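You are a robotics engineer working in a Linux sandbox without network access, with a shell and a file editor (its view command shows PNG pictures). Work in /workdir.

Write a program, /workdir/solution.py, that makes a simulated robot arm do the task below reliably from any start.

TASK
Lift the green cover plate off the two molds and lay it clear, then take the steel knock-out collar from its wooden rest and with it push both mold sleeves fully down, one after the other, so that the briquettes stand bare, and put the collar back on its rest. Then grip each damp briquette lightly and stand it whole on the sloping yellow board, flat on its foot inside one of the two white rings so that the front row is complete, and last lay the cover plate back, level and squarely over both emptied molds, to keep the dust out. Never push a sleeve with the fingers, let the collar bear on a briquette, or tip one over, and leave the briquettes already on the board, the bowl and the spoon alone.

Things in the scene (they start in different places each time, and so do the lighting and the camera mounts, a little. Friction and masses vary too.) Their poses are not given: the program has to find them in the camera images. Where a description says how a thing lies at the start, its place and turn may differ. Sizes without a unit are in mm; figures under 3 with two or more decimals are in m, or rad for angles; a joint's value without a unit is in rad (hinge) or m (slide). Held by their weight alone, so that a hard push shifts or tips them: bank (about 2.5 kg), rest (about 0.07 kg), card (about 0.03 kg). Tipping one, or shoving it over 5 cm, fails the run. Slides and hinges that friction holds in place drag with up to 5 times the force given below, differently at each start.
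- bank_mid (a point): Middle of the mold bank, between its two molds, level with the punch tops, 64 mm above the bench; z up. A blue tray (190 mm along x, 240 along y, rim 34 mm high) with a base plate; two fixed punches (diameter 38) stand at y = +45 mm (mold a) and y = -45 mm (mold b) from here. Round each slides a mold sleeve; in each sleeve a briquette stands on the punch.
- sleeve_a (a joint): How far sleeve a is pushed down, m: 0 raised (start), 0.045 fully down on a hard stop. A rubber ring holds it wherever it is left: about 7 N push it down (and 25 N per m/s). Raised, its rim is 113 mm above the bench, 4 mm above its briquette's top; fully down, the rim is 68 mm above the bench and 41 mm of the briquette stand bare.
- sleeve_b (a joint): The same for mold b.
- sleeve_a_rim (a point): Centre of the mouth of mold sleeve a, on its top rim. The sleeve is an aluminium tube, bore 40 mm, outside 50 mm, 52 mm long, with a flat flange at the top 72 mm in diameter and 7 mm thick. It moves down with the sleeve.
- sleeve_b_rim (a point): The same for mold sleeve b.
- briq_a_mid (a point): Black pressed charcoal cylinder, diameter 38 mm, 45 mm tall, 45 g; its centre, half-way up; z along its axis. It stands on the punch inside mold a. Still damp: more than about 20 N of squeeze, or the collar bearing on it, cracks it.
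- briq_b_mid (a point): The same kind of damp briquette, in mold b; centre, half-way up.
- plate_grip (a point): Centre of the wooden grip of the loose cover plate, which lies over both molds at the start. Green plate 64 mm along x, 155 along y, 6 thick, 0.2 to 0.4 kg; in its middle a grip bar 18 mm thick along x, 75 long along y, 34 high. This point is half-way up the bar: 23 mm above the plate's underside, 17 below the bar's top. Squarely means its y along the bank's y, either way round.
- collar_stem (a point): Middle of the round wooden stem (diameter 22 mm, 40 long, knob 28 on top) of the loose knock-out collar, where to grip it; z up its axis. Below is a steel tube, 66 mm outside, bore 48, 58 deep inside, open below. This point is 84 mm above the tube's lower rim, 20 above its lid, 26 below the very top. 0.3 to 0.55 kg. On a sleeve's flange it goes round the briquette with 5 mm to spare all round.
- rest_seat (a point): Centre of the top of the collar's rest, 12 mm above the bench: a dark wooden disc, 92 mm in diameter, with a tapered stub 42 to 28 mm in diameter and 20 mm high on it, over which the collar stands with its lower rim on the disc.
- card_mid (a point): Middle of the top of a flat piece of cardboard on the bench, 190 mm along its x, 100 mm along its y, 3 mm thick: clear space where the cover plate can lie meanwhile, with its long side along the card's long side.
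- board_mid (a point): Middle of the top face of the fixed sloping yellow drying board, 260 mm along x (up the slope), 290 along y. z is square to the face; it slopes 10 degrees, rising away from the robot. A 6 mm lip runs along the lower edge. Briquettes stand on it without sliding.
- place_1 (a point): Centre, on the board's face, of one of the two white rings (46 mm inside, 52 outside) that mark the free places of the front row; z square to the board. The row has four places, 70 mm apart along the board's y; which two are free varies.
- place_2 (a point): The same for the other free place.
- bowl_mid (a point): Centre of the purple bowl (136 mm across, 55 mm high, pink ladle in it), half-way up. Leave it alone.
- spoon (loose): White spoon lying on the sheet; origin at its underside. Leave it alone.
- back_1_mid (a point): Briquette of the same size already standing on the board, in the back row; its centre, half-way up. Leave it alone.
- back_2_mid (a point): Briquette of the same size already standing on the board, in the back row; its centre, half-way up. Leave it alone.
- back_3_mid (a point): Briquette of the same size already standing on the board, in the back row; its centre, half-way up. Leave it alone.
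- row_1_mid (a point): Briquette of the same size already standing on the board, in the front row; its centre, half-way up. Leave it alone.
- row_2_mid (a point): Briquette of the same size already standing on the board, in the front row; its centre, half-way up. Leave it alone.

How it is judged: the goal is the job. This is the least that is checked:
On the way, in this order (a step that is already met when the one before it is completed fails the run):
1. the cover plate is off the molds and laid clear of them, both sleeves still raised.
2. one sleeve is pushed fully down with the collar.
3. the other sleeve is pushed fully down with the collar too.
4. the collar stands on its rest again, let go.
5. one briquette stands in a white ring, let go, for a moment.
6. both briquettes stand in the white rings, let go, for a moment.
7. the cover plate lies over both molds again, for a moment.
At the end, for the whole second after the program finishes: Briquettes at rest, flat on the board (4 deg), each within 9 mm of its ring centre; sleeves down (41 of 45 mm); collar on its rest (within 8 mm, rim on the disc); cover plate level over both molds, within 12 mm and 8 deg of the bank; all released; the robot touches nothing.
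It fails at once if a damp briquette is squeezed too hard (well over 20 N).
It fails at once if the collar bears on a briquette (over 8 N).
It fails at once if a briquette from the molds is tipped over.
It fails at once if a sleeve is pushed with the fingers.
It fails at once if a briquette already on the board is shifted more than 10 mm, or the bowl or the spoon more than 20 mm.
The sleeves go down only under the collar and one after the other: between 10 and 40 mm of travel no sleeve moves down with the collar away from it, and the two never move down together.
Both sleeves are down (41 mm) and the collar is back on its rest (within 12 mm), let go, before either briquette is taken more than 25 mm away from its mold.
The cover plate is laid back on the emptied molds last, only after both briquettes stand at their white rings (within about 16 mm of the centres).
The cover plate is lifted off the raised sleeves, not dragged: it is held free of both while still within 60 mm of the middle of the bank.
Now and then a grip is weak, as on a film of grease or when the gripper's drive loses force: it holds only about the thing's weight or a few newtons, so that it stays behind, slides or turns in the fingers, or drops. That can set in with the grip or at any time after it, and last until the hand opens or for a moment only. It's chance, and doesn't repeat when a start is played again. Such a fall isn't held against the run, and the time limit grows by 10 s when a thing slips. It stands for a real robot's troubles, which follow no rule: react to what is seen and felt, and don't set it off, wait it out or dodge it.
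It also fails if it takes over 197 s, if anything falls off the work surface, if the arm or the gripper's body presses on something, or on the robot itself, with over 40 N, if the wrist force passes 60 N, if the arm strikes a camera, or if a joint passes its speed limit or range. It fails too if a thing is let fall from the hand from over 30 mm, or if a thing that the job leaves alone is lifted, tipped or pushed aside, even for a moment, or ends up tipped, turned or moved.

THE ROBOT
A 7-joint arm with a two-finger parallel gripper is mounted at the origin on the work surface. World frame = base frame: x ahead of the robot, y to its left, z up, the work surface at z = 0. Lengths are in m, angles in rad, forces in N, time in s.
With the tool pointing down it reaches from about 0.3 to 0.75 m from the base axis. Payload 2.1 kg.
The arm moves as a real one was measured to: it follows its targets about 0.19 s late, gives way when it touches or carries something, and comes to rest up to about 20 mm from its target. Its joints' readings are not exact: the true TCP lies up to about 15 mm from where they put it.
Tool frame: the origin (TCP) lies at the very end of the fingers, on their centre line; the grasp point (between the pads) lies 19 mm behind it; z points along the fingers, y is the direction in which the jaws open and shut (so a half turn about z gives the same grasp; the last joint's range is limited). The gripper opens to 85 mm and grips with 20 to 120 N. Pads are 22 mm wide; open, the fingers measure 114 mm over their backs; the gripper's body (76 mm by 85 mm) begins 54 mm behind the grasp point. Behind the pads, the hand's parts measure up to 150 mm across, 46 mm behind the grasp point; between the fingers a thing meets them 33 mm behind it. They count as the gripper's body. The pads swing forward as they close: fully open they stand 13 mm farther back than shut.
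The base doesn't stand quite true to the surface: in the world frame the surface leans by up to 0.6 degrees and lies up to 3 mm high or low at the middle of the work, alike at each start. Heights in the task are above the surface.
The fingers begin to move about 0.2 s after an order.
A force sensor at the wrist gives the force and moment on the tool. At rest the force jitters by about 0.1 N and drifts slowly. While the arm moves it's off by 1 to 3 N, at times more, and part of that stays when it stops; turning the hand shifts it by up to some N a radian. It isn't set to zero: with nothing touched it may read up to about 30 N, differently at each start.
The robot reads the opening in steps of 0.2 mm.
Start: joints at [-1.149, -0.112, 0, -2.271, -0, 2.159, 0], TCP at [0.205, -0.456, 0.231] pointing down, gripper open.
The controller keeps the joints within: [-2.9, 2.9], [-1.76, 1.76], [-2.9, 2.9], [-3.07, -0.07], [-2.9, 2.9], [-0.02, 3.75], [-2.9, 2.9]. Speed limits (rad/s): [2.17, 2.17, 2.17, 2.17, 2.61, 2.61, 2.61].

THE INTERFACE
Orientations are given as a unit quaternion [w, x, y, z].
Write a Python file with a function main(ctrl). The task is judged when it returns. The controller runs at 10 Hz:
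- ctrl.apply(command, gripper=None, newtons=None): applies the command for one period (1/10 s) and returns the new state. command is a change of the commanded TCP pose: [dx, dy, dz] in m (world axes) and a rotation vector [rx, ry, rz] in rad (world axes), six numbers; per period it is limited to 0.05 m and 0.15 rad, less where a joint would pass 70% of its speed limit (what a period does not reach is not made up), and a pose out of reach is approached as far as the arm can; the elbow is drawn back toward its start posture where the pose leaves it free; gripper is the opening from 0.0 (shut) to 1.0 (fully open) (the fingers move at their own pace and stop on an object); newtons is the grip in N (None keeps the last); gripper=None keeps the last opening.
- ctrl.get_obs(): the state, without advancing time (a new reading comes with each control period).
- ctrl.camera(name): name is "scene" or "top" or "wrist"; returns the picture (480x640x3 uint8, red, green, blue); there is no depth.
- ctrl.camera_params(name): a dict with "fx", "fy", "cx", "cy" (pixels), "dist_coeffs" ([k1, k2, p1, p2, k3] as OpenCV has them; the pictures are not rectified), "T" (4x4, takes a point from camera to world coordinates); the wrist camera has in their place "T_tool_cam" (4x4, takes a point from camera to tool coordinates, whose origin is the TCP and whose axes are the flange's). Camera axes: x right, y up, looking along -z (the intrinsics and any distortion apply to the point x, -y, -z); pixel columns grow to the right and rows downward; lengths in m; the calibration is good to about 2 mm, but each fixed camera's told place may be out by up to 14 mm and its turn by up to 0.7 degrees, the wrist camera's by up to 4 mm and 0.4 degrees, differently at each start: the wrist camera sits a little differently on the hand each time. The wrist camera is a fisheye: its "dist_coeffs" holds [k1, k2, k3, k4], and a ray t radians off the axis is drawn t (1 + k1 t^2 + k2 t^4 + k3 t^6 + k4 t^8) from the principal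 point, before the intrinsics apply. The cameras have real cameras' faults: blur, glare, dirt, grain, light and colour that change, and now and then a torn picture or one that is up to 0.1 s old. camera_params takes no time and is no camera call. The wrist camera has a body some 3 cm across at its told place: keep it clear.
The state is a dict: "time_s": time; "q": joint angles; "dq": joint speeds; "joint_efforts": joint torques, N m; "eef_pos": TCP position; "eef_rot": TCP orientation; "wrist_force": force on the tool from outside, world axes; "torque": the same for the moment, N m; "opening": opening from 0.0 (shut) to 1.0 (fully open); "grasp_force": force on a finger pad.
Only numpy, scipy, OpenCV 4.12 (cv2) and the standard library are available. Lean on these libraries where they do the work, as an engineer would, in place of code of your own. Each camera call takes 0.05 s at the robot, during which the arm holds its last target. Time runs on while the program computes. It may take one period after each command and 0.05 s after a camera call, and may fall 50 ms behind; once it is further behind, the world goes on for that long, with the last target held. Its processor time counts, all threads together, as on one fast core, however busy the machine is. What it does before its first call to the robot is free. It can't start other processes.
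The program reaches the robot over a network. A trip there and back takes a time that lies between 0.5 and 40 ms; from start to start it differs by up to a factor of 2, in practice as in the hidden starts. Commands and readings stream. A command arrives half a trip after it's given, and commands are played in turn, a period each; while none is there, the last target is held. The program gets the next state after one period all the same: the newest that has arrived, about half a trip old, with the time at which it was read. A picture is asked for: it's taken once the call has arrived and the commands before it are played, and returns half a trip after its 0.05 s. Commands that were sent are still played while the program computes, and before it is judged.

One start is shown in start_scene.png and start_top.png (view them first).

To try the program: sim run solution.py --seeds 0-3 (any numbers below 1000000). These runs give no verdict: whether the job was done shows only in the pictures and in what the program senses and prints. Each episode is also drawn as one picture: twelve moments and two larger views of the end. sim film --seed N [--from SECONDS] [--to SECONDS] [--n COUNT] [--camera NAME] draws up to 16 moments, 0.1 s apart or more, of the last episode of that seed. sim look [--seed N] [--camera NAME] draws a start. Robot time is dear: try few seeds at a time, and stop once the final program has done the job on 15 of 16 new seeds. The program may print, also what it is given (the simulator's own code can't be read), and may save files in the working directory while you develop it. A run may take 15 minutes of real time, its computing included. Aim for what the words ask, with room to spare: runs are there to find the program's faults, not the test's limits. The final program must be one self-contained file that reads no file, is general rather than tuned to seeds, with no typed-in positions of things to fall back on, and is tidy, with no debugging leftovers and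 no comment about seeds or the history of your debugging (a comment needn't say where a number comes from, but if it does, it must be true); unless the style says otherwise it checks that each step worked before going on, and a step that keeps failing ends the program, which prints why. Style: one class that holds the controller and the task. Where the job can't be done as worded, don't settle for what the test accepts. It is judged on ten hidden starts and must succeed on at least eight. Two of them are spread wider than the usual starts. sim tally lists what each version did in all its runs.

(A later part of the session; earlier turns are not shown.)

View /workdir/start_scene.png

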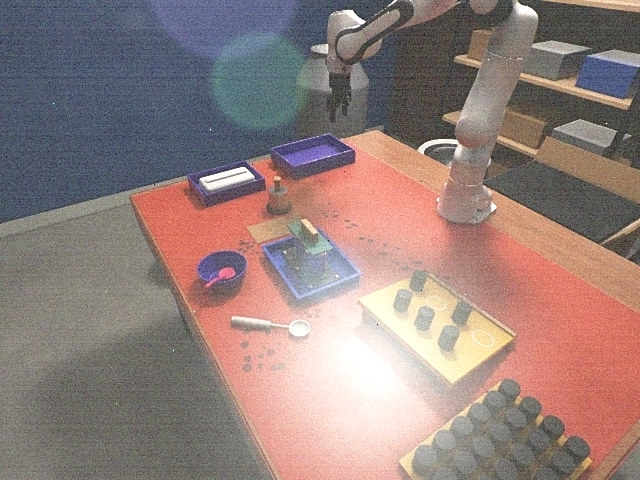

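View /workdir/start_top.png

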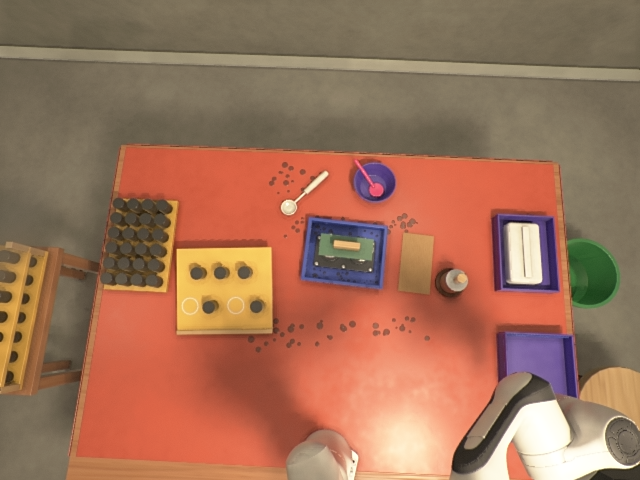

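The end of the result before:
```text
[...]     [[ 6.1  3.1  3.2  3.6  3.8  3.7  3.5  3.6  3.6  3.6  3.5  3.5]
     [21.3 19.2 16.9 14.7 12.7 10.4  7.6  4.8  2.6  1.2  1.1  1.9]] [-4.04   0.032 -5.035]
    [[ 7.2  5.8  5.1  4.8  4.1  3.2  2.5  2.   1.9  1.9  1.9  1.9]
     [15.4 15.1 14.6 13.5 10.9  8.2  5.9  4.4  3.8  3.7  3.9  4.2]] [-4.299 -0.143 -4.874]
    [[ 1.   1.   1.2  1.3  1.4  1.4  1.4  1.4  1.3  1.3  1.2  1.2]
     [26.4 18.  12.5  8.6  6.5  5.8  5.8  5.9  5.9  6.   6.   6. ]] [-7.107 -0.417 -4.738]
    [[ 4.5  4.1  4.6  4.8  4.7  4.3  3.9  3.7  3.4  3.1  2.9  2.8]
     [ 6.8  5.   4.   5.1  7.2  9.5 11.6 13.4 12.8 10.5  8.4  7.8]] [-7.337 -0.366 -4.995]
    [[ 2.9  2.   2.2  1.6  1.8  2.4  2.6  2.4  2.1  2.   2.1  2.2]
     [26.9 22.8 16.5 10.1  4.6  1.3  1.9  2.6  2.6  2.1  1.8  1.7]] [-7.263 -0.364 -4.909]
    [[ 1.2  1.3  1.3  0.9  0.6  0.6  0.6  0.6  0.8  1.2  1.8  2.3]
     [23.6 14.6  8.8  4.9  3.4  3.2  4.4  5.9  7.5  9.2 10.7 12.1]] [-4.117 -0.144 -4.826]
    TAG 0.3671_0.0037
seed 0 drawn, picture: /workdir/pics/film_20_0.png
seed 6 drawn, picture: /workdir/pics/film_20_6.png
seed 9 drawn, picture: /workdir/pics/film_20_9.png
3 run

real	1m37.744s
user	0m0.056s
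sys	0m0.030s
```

```bash
cd /workdir; cat > t3.py <<'E'
import numpy as np,cv2,pickle
from scipy.spatial.transform import Rotation as Rot
np.set_printoptions(precision=2,suppress=True,linewidth=220)
DH=[(0,.333,0),(0,0,-1),(0,.316,1),(.0825,0,1),(-.0825,.384,-1),(0,0,1),(.088,0,1)]
def fk(q,L=.107+.155):
    T=np.eye(4);Z=[];O=[]
    for (a,d,al),t in zip(DH,q):
        M=np.eye(4);M[:3,:3]=(Rot.from_euler('x',al*np.pi/2)*Rot.from_euler('z',t)).as_matrix();M[:3,3]=[a,-np.sin(al*np.pi/2)*d,np.cos(al*np.pi/2)*d]
        T=T@M;Z.append(T[:3,2]);O.append(T[:3,3])
    p=T[:3,3]+L*T[:3,2]
    return p,T[:3,:3],np.array([np.r_[np.cross(z,p-o),z] for z,o in zip(Z,O)]).T
if __name__=='__main__':
  P,log,img,_=pickle.load(open('d/run_0.3394_0.0110.pkl','rb'))
  for l in log[::60]:
    o=l[3];p,R,J=fk(o['q'],0);print(R.T@(o['eef_pos']-p)*1e3,(Rot.from_quat(o['eef_rot'],scalar_first=True).inv()*Rot.from_matrix(R)).as_rotvec(),o['q'])
  o=log[0][3];pc=o['eef_pos'].copy();Rc=Rot.from_quat(o['eef_rot'],scalar_first=True)
  for i,l in enumerate(log[:130]):
    pc=pc+l[0][:3];Rc=Rot.from_rotvec(l[0][3:])*Rc;o=l[3]
    e=np.r_[pc-o['eef_pos'],(Rc*Rot.from_quat(o['eef_rot'],scalar_first=True).inv()).as_rotvec()]
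    J=fk(o['q'],.107+.155)[2];dq=np.linalg.solve(np.delete(J,2,1),e)
    print(i,dq*1e3,o['dq']*1e2)
  for t in ['0.3537_0.0039','0.3394_0.0110','0.3671_0.0037']:
    img=pickle.load(open(f'd/run_{t}.pkl','rb'))[2];W=[i[2][...,::-1] for i in img[::2]]+[img[0][2]]
    cv2.imwrite(f'w{t[2:6]}.png',np.vstack([np.hstack(W[i:i+3]) for i in (0,3,6)]))
E
python3 t3.py
```

View /workdir/w3537.png

View /workdir/w3394.png

```text
[ -0.   -0.  280.4] [-0.  0.  0.] [-1.15 -0.1   0.   -2.27 -0.    2.16 -0.  ]
[  0.   -0.  280.4] [-0. -0. -0.] [-0.66  0.1   0.06 -2.14 -0.01  2.28 -0.62]
[  0.   -0.  280.4] [-0. -0. -0.] [-0.2   0.12  0.09 -2.03 -0.02  2.16 -0.54]
[  0.   -0.  280.4] [-0. -0.  0.] [ 0.41  0.26  0.2  -1.89 -0.07  2.15 -1.02]
[ -0.   -0.  280.4] [-0.  0. -0.] [ 0.58  0.3  -0.09 -1.82  0.03  2.12  0.38]
[ -0.   -0.  280.4] [-0.  0.  0.] [ 0.11 -0.06 -0.11 -2.85 -0.02  2.79  0.01]
[ -0.   -0.  280.4] [-0. -0. -0.] [ 0.03  0.08 -0.02 -2.85  0.04  2.94 -0.03]
0 [ 3.33 -0.7  -1.31 -0.    0.65 -4.23] [-0.04  0.03  0.03 -0.    0.02  0.1  -0.05]
1 [ 12.71  -2.74  -5.07  -0.02   2.5  -16.42] [ 0.27 -0.08  0.46  0.09  0.02 -0.    0.03]
2 [ 24.45  -5.8  -10.85   0.19   5.44 -33.69] [ 3.4   0.08  2.92  0.    0.15 -0.03 -6.76]
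3 [ 34.7   -9.46 -18.06   0.77   9.31 -48.42] [  7.51   0.07   5.63  -0.17   0.1   -0.07 -15.33]
4 [ 42.67 -13.11 -25.09   1.83  14.08 -61.31] [ 11.37  -0.15   8.13  -1.99   0.     0.03 -21.92]
5 [ 48.72 -16.24 -30.39   3.24  19.64 -72.71] [ 14.81   0.01   9.97  -3.52   0.04  -0.02 -27.76]
6 [ 53.43 -18.45 -33.9    4.97  25.88 -82.35] [ 17.27   0.03  10.94  -4.37   0.1    0.22 -32.97]
7 [ 57.25 -19.46 -35.47   6.98  30.43 -90.12] [ 19.38  -0.13  11.65  -5.48   0.05   4.38 -37.1 ]
8 [ 60.21 -18.93 -34.79   9.24  32.09 -96.17] [ 21.12  -0.04  12.16  -5.8    0.02   6.35 -40.58]
9 [  62.17  -16.53  -31.97   11.63   32.4  -100.57] [ 22.62  -0.    12.4   -5.47   0.22   7.03 -42.93]
10 [  63.09  -11.98  -27.26   12.83   32.12 -103.06] [ 23.65  -0.02  12.39  -4.77   2.05   6.92 -45.28]
11 [  62.84   -5.2   -20.93   12.62   31.62 -103.45] [ 24.25  -0.17  12.1   -3.82   2.6    6.53 -46.3 ]
12 [  61.4     3.44  -13.39   11.78   31.13 -102.1 ] [ 24.38   1.12  11.46  -1.88   2.31   5.86 -46.13]
13 [ 58.73  11.91  -5.95  10.69  30.31 -99.23] [ 24.01   3.76  10.73  -0.01   2.02   6.6  -45.3 ]
14 [ 55.02  19.29   2.63   9.5   27.33 -94.8 ] [ 23.14   5.63   9.78  -0.03   1.2    7.95 -43.43]
15 [ 50.28  25.48  12.53   8.48  22.38 -88.83] [ 22.     7.37   8.44  -0.03   0.22   8.74 -40.86]
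16 [ 44.54  30.46  23.04   7.64  16.11 -81.29] [ 20.33   8.26   7.14   0.73   0.06   7.65 -37.47]
17 [ 37.77  33.35  30.84   6.55  11.27 -72.06] [ 18.38   9.59   5.53   5.18   0.03   4.2  -33.35]
18 [ 30.06  33.25  33.47   5.36   8.64 -61.23] [ 16.11  10.5    3.63   8.77   0.01   1.62 -28.37]
19 [ 21.47  30.21  31.7    4.32   7.44 -48.74] [ 13.75  10.13   1.4    9.89  -0.14   0.18 -22.44]
20 [ 12.01  24.5   26.85   3.56   6.75 -34.62] [ 10.15   8.97   0.02   9.09   0.02  -0.12 -15.68]
21 [  5.36  21.12  25.08   2.17   5.43 -24.29] [ 5.64  6.81 -0.05  6.86 -0.01 -0.09 -8.58]
22 [  3.11  18.89  23.93   0.55   4.38 -19.29] [ 2.39  5.2  -0.01  5.89  0.06  0.03 -4.77]
23 [  2.71  16.97  22.31  -1.13   3.36 -16.08] [ 1.61  4.1  -0.05  5.03 -0.08  0.05 -3.34]
24 [  2.28  14.85  20.01  -2.84   2.42 -13.3 ] [ 3.97  3.11 -2.74  4.3   0.02  0.05 -1.94]
25 [  1.69  12.73  17.58  -4.58   1.49 -11.11] [ 5.19  2.25 -4.11  3.06  0.14  0.06 -0.83]
26 [ 1.   10.83 15.42 -6.33  0.57 -9.52] [ 5.36  1.34 -4.49  1.82  0.09 -0.04  0.01]
27 [ 0.39  9.32 13.83 -8.16 -0.34 -8.14] [ 5.02  0.58 -4.54  0.81  0.17  0.14 -0.07]
28 [ 0.04  8.31 12.89 -9.98 -1.26 -6.74] [ 4.62 -0.08 -4.42 -0.06 -0.03  0.13 -0.01]
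29 [ -0.1    7.48  12.16 -11.85  -2.16  -5.31] [ 4.34  0.18 -4.5  -0.06  0.04 -0.05  0.01]
30 [ -0.05   6.65  11.47 -13.73  -3.06  -3.86] [ 4.13  0.05 -4.35  0.08 -0.04  0.09 -0.06]
31 [  0.08   5.81  10.76 -15.66  -3.98  -2.38] [ 3.9  -0.09 -4.08 -0.04 -0.02  0.11  0.  ]
32 [  0.28   5.    10.04 -17.62  -4.87  -0.88] [ 3.7  -0.03 -3.94  0.1   0.04  0.11  0.01]
33 [ -1.44   4.66   1.94 -18.38   2.58  -2.23] [ 1.56  0.05 -1.52  0.08  0.09  0.03  0.08]
34 [ -5.78   4.02 -18.49 -19.01  22.37  -6.76] [ 2.25  0.96 -3.13  0.14 -0.23 -0.01 -0.02]
35 [-10.19   1.75 -44.77 -19.01  49.42 -12.95] [ 1.71  3.13 -5.27 -4.26 -1.16  1.48 -0.74]
36 [-12.77  -0.65 -63.76 -19.04  69.45 -17.07] [  0.37   3.79  -6.46 -16.9   -1.09  19.09  -4.59]
37 [-12.67  -2.34 -68.55 -19.24  74.09 -17.4 ] [ -0.01   4.79  -7.84 -25.64  -1.4   28.99  -6.6 ]
38 [-10.18  -4.2  -60.57 -19.38  66.28 -14.77] [  0.01   5.06  -7.56 -27.08  -1.65  30.4   -6.73]
39 [ -5.45  -7.48 -43.12 -19.26  48.22  -9.88] [ -0.1    4.36  -5.95 -22.8   -1.47  24.74  -5.14]
40 [ -0.71 -13.32 -29.79 -19.47  33.22  -5.38] [  0.02   1.8   -3.32 -14.04  -1.16  14.22  -2.8 ]
41 [  1.24 -17.   -25.22 -19.34  28.    -3.83] [ 0.66 -0.06 -1.24 -5.9  -0.92  6.47 -0.4 ]
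42 [  1.04 -20.25 -26.31 -19.17  27.12  -3.94] [ 2.17 -0.13 -1.36 -2.01 -0.61  4.09  0.07]
43 [  0.07 -23.55 -28.6  -19.01  26.2   -4.13] [ 2.66  0.03 -1.77 -1.48 -0.51  3.6  -0.04]
44 [ -0.81 -26.85 -30.6  -18.76  24.78  -4.32] [ 2.22  0.   -1.92 -1.69 -0.49  3.17  0.05]
45 [ -1.32 -30.17 -32.19 -18.4   23.08  -4.5 ] [ 1.91  0.03 -1.99 -1.36 -0.35  2.56  0.  ]
46 [ -1.42 -33.17 -33.37 -18.02  21.47  -4.7 ] [ 1.61 -0.78 -2.11 -1.52 -0.31  1.57  0.05]
47 [ -1.24 -35.06 -33.94 -17.65  20.35  -4.92] [ 1.43 -1.91 -2.   -1.84 -0.17  0.47  0.09]
48 [ -0.94 -35.5  -33.78 -17.39  19.77  -5.06] [ 1.33 -2.9  -1.98 -2.09 -0.11  0.09 -0.3 ]
49 [ -0.68 -34.57 -33.   -17.2   19.3   -5.11] [ 1.57 -3.31 -1.78 -2.09  0.08  0.02 -0.16]
50 [ -0.49 -32.74 -31.74 -16.99  18.8   -5.2 ] [ 1.64 -3.2  -1.6  -1.95  0.03  0.05 -0.01]
51 [ -0.42 -30.56 -30.22 -16.78  18.35  -5.31] [ 1.59 -2.6  -1.56 -1.77 -0.05  0.01 -0.05]
52 [  2.1  -22.9  -19.84 -17.12  14.46  -2.35] [ 0.61 -0.4  -0.39 -0.06 -0.   -0.03  0.07]
53 [  8.86 -10.01   3.   -18.03   4.07   5.85] [ 1.59 -0.02  0.04 -0.05  0.12 -0.04  0.02]
54 [ 17.22   9.29  37.18 -19.45 -11.7   18.32] [ 4.65 -0.01 -0.04  2.39 -0.01 -0.02 -0.13]
55 [ 24.78  34.35  75.03 -21.65 -31.83  34.14] [ 8.11  0.48  0.07 12.17 -0.04  0.01  0.09]
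56 [ 30.55  61.17 109.73 -24.91 -55.96  52.71] [10.91  8.22  0.03 26.02 -0.08 -0.54  1.09]
57 [ 34.27  83.2  136.73 -28.43 -75.19  66.48] [ 12.88  19.08   0.53  42.36   0.07 -17.58  10.68]
58 [ 35.2   98.24 154.4  -31.49 -84.34  72.11] [ 12.05  28.82   3.33  55.34  -0.84 -26.33  16.3 ]
59 [ 33.53 105.79 163.61 -32.68 -88.75  71.93] [ 11.93  36.16   4.24  63.82  -2.76 -30.41  19.16]
60 [ 30.33 106.46 165.12 -32.41 -90.28  68.19] [ 12.07  40.32   3.35  67.87  -3.49 -31.72  18.87]
61 [ 26.36 101.1  159.14 -31.4  -88.98  62.82] [ 11.78  41.37   1.94  68.12  -3.21 -31.4   17.03]
62 [ 21.84  90.25 145.14 -29.97 -84.43  56.69] [ 10.96  39.7    0.44  64.48  -2.74 -29.42  14.23]
63 [ 16.88  74.1  122.21 -28.36 -76.01  50.21] [  9.1   35.28   0.05  56.54  -2.07 -25.65  11.17]
64 [ 11.08  52.44  89.44 -26.91 -63.32  43.44] [  6.32  28.6   -0.04  44.78  -1.26 -19.65   7.98]
65 [  6.65  34.98  63.63 -26.96 -56.24  41.52] [  3.43  19.61  -0.06  29.41  -0.69 -13.22   5.1 ]
66 [  5.13  23.75  49.39 -27.49 -52.72  41.38] [  1.21  12.15  -0.02  17.42  -0.74 -10.09   4.19]
67 [  5.06  16.42  41.   -28.08 -49.69  41.44] [ 0.24  6.88 -0.   10.99 -0.63 -8.19  3.65]
68 [  5.15  11.04  33.96 -28.61 -45.87  40.86] [ 0.53  3.27 -0.25  6.94 -0.53 -6.87  3.41]
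69 [  5.05   7.44  28.05 -28.83 -41.88  39.68] [ 2.29  0.67 -1.87  3.78 -0.28 -4.66  2.83]
70 [  4.74   5.06  23.26 -28.64 -38.4   38.11] [ 2.97 -0.04 -2.51  2.2  -0.07 -2.69  2.03]
71 [  4.3    2.66  19.06 -28.21 -35.93  36.51] [ 2.77  0.11 -2.58  0.7  -0.16 -0.81  1.33]
72 [  3.86   0.2   15.72 -27.67 -34.49  35.19] [ 2.52 -0.13 -2.58  0.09  0.04 -0.31  0.73]
73 [  3.57  -2.29  12.49 -27.04 -33.21  34.19] [ 2.1   0.1  -2.21  0.05 -0.03  0.06 -0.01]
74 [  3.41  -4.78   9.23 -26.29 -31.94  33.35] [ 1.83 -0.02 -2.04 -0.09 -0.09 -0.06  0.09]
75 [  3.38  -7.28   6.01 -25.42 -30.66  32.46] [ 1.73  0.03 -1.98 -0.13  0.06  0.04 -0.07]
76 [  3.34  -9.78   2.75 -24.4  -29.37  31.46] [ 1.59  0.03 -1.75 -0.06 -0.07 -0.01  0.02]
77 [  6.11 -13.15  -1.62 -23.14 -28.15  33.72] [ 0.7  -0.07 -0.64 -0.01 -0.01 -0.03  0.06]
78 [ 13.27 -20.86 -11.65 -22.29 -25.66  42.03] [ 1.83 -0.   -0.31  0.11 -0.01 -0.12  1.05]
79 [ 22.32 -32.3  -26.52 -21.32 -22.11  52.01] [ 5.57  0.07 -0.08 -0.07 -0.06  0.18  6.49]
80 [ 30.79 -46.72 -45.28 -20.11 -17.71  60.67] [10.74 -0.52  0.04 -0.51 -0.16 -0.52 12.69]
81 [ 37.77 -61.22 -63.92 -18.57 -13.    67.42] [15.94 -5.12  0.   -6.3   0.04  0.09 18.28]
82 [ 43.46 -72.03 -77.35 -16.75  -8.58  72.54] [ 19.93 -10.6    0.37 -12.94  -0.02  -0.07  23.2 ]
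83 [ 47.9  -78.15 -84.96 -15.25  -4.62  76.6 ] [ 20.01 -15.25   4.62 -17.87  -0.09  -0.    27.6 ]
84 [ 51.04 -79.95 -87.51 -14.47  -1.34  79.89] [ 20.18 -18.12   7.81 -20.48  -0.03  -0.09  30.86]
85 [ 53.26 -78.38 -86.06 -14.04   1.28  82.37] [ 20.99 -19.55   9.29 -21.35   0.08   0.02  33.35]
86 [ 54.71 -74.37 -81.68 -13.72   3.18  84.05] [ 22.02 -19.25  10.   -20.95  -0.02  -0.01  35.12]
87 [ 55.34 -68.89 -75.27 -13.51   4.43  84.81] [ 22.56 -18.07  10.33 -19.31   0.01   0.02  36.14]
88 [ 55.09 -62.61 -67.68 -13.41   5.12  84.54] [ 22.98 -15.99  10.36 -16.85   0.01  -0.03  36.51]
89 [ 53.75 -56.06 -59.63 -13.52   5.3   83.18] [ 22.8  -13.51   9.98 -13.9    0.09  -0.12  36.24]
90 [ 51.3  -49.61 -51.68 -13.86   5.11  80.62] [ 22.47 -10.95   9.31 -11.15  -0.05  -0.04  35.13]
91 [ 47.65 -43.59 -44.31 -14.43   4.67  76.89] [21.71 -8.39  8.41 -8.09  0.02  0.01 33.2 ]
92 [ 42.83 -38.29 -37.95 -15.19   4.14  71.89] [20.49 -6.12  7.08 -5.38 -0.01 -0.04 30.53]
93 [ 36.76 -33.85 -32.83 -16.11   3.68  65.61] [19.04 -4.03  5.46 -3.07  0.   -0.07 26.79]
94 [ 29.56 -30.54 -29.25 -17.01   3.49  58.08] [16.88 -2.36  3.36 -1.45 -0.02  0.1  22.47]
95 [ 21.19 -28.3  -27.25 -17.68   3.82  49.19] [14.47 -1.13  1.19 -0.35 -0.24  0.02 17.33]
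96 [ 11.67 -27.09 -26.75 -17.95   4.82  38.93] [10.51 -0.33  0.06  0.01 -0.29 -0.01 11.42]
97 [  4.28 -26.36 -27.37 -18.7    8.77  31.78] [ 5.13  0.01  0.04  0.1  -0.44  0.11  5.59]
98 [  2.07 -25.86 -27.81 -19.17  12.61  30.07] [ 1.09 -0.06  0.01  0.   -0.51  0.1   1.82]
99 [  2.67 -25.38 -28.16 -19.57  16.39  30.83] [ 0.53 -0.02 -1.04  0.09 -0.33  0.16  0.38]
100 [  3.87 -24.95 -28.54 -19.77  20.22  31.69] [ 3.33  0.04 -3.72 -0.04 -0.07  0.06  0.57]
101 [  4.69 -24.58 -28.95 -19.67  23.2   31.93] [ 4.81  0.01 -4.53 -0.02 -0.09  1.97  0.93]
102 [  4.79 -24.32 -29.44 -19.4   24.29  31.54] [ 5.39 -0.08 -4.55 -0.31 -0.15  3.04  1.24]
103 [  4.36 -24.1  -29.76 -19.05  24.02  30.73] [ 5.31 -0.04 -4.17 -0.52  0.05  3.32  1.01]
104 [  3.66 -23.94 -29.71 -18.53  23.01  29.78] [ 4.9  -0.02 -4.01 -0.59 -0.05  2.89  0.53]
105 [  3.02 -23.78 -29.42 -17.81  21.75  28.92] [ 4.48  0.09 -4.1  -0.51  0.01  2.31  0.09]
106 [  2.63 -23.66 -29.   -16.92  20.51  28.21] [ 4.02 -0.04 -3.99 -0.54 -0.09  1.49 -0.07]
107 [  2.47 -23.55 -28.55 -15.84  19.54  27.39] [ 3.79  0.03 -3.99 -0.29  0.06  0.9  -0.03]
108 [  2.46 -23.43 -28.2  -14.6   18.85  26.47] [ 3.51 -0.   -3.79 -0.26 -0.11  0.44  0.06]
109 [  2.63 -23.74 -28.67 -13.33  18.95  19.25] [ 1.36  0.12 -1.35 -0.02  0.    0.14  0.04]
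110 [  2.34 -24.6  -30.37 -12.38  19.87   0.22] [ 2.21 -0.   -2.04 -0.31  0.08  0.36  0.09]
111 [  1.47 -25.99 -32.78 -11.23  21.   -30.03] [ 2.8  -0.04 -1.9  -0.86  0.12  1.01 -0.12]
112 [ -0.14 -27.95 -35.59  -9.84  22.07 -62.48] [  2.64  -0.02  -1.61  -1.57  -0.11   1.72 -18.71]
113 [ -1.45 -30.43 -38.71  -8.13  23.08 -86.89] [  1.33  -0.15  -1.53  -2.32   0.02   2.43 -34.68]
114 [  -1.76  -33.07  -41.73   -6.12   23.96 -105.77] [  0.16  -0.84  -1.4   -3.71  -0.07   2.9  -47.14]
115 [  -1.37  -35.25  -44.25   -3.83   24.81 -120.99] [  0.06  -1.78  -1.61  -4.67  -0.     3.16 -56.81]
116 [  -0.92  -36.82  -46.28   -1.28   25.67 -133.75] [ -0.07  -2.54  -1.39  -5.56  -0.09   3.33 -64.31]
117 [  -0.66  -37.78  -47.8     1.51   26.53 -144.71] [ -0.03  -3.18  -0.97  -6.35   0.14   3.24 -70.61]
118 [  -0.62  -38.27  -48.86    4.43   27.38 -154.04] [  0.01  -3.62  -0.92  -7.02   0.     3.17 -75.85]
119 [  -0.73  -38.51  -49.57    7.5    28.2  -161.75] [  0.11  -3.75  -0.85  -7.1    0.07   3.22 -80.14]
120 [  -0.89  -38.59  -50.01   10.6    28.95 -167.79] [  0.11  -3.68  -0.82  -7.33   0.41   3.24 -83.71]
121 [  -0.97  -38.55  -50.12   12.1    29.49 -171.62] [  0.03  -3.62  -0.96  -7.27   2.61   2.8  -87.17]
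122 [  -0.97  -38.43  -49.98   11.88   29.87 -173.08] [ -0.05  -3.33  -0.95  -7.06   3.68   2.68 -89.28]
123 [  -0.85  -38.26  -49.76   10.96   30.25 -172.58] [  0.02  -3.21  -0.95  -6.97   3.66   2.5  -89.67]
124 [  -0.72  -38.11  -49.54    9.88   30.7  -170.36] [ -0.18  -2.94  -0.91  -6.56   3.2    2.29 -89.21]
125 [  -0.51  -38.    -49.31    8.76   31.27 -166.52] [  0.09  -2.72  -0.75  -6.28   2.75   2.2  -87.67]
126 [  -0.36  -37.93  -49.09    7.77   31.91 -161.05] [  0.04  -2.57  -0.76  -6.04   2.29   1.98 -85.14]
127 [  -0.14  -37.9   -48.85    6.92   32.61 -153.98] [  0.07  -2.42  -0.54  -5.83   1.91   1.98 -81.7 ]
128 [   0.09  -37.85  -48.59    6.24   33.36 -145.3 ] [ -0.09  -2.5   -0.56  -5.42   1.26   1.99 -77.63]
129 [   0.34  -37.81  -48.25    5.76   34.04 -135.  ] [  0.03  -2.16  -0.6   -5.11   0.96   2.01 -72.52]
```

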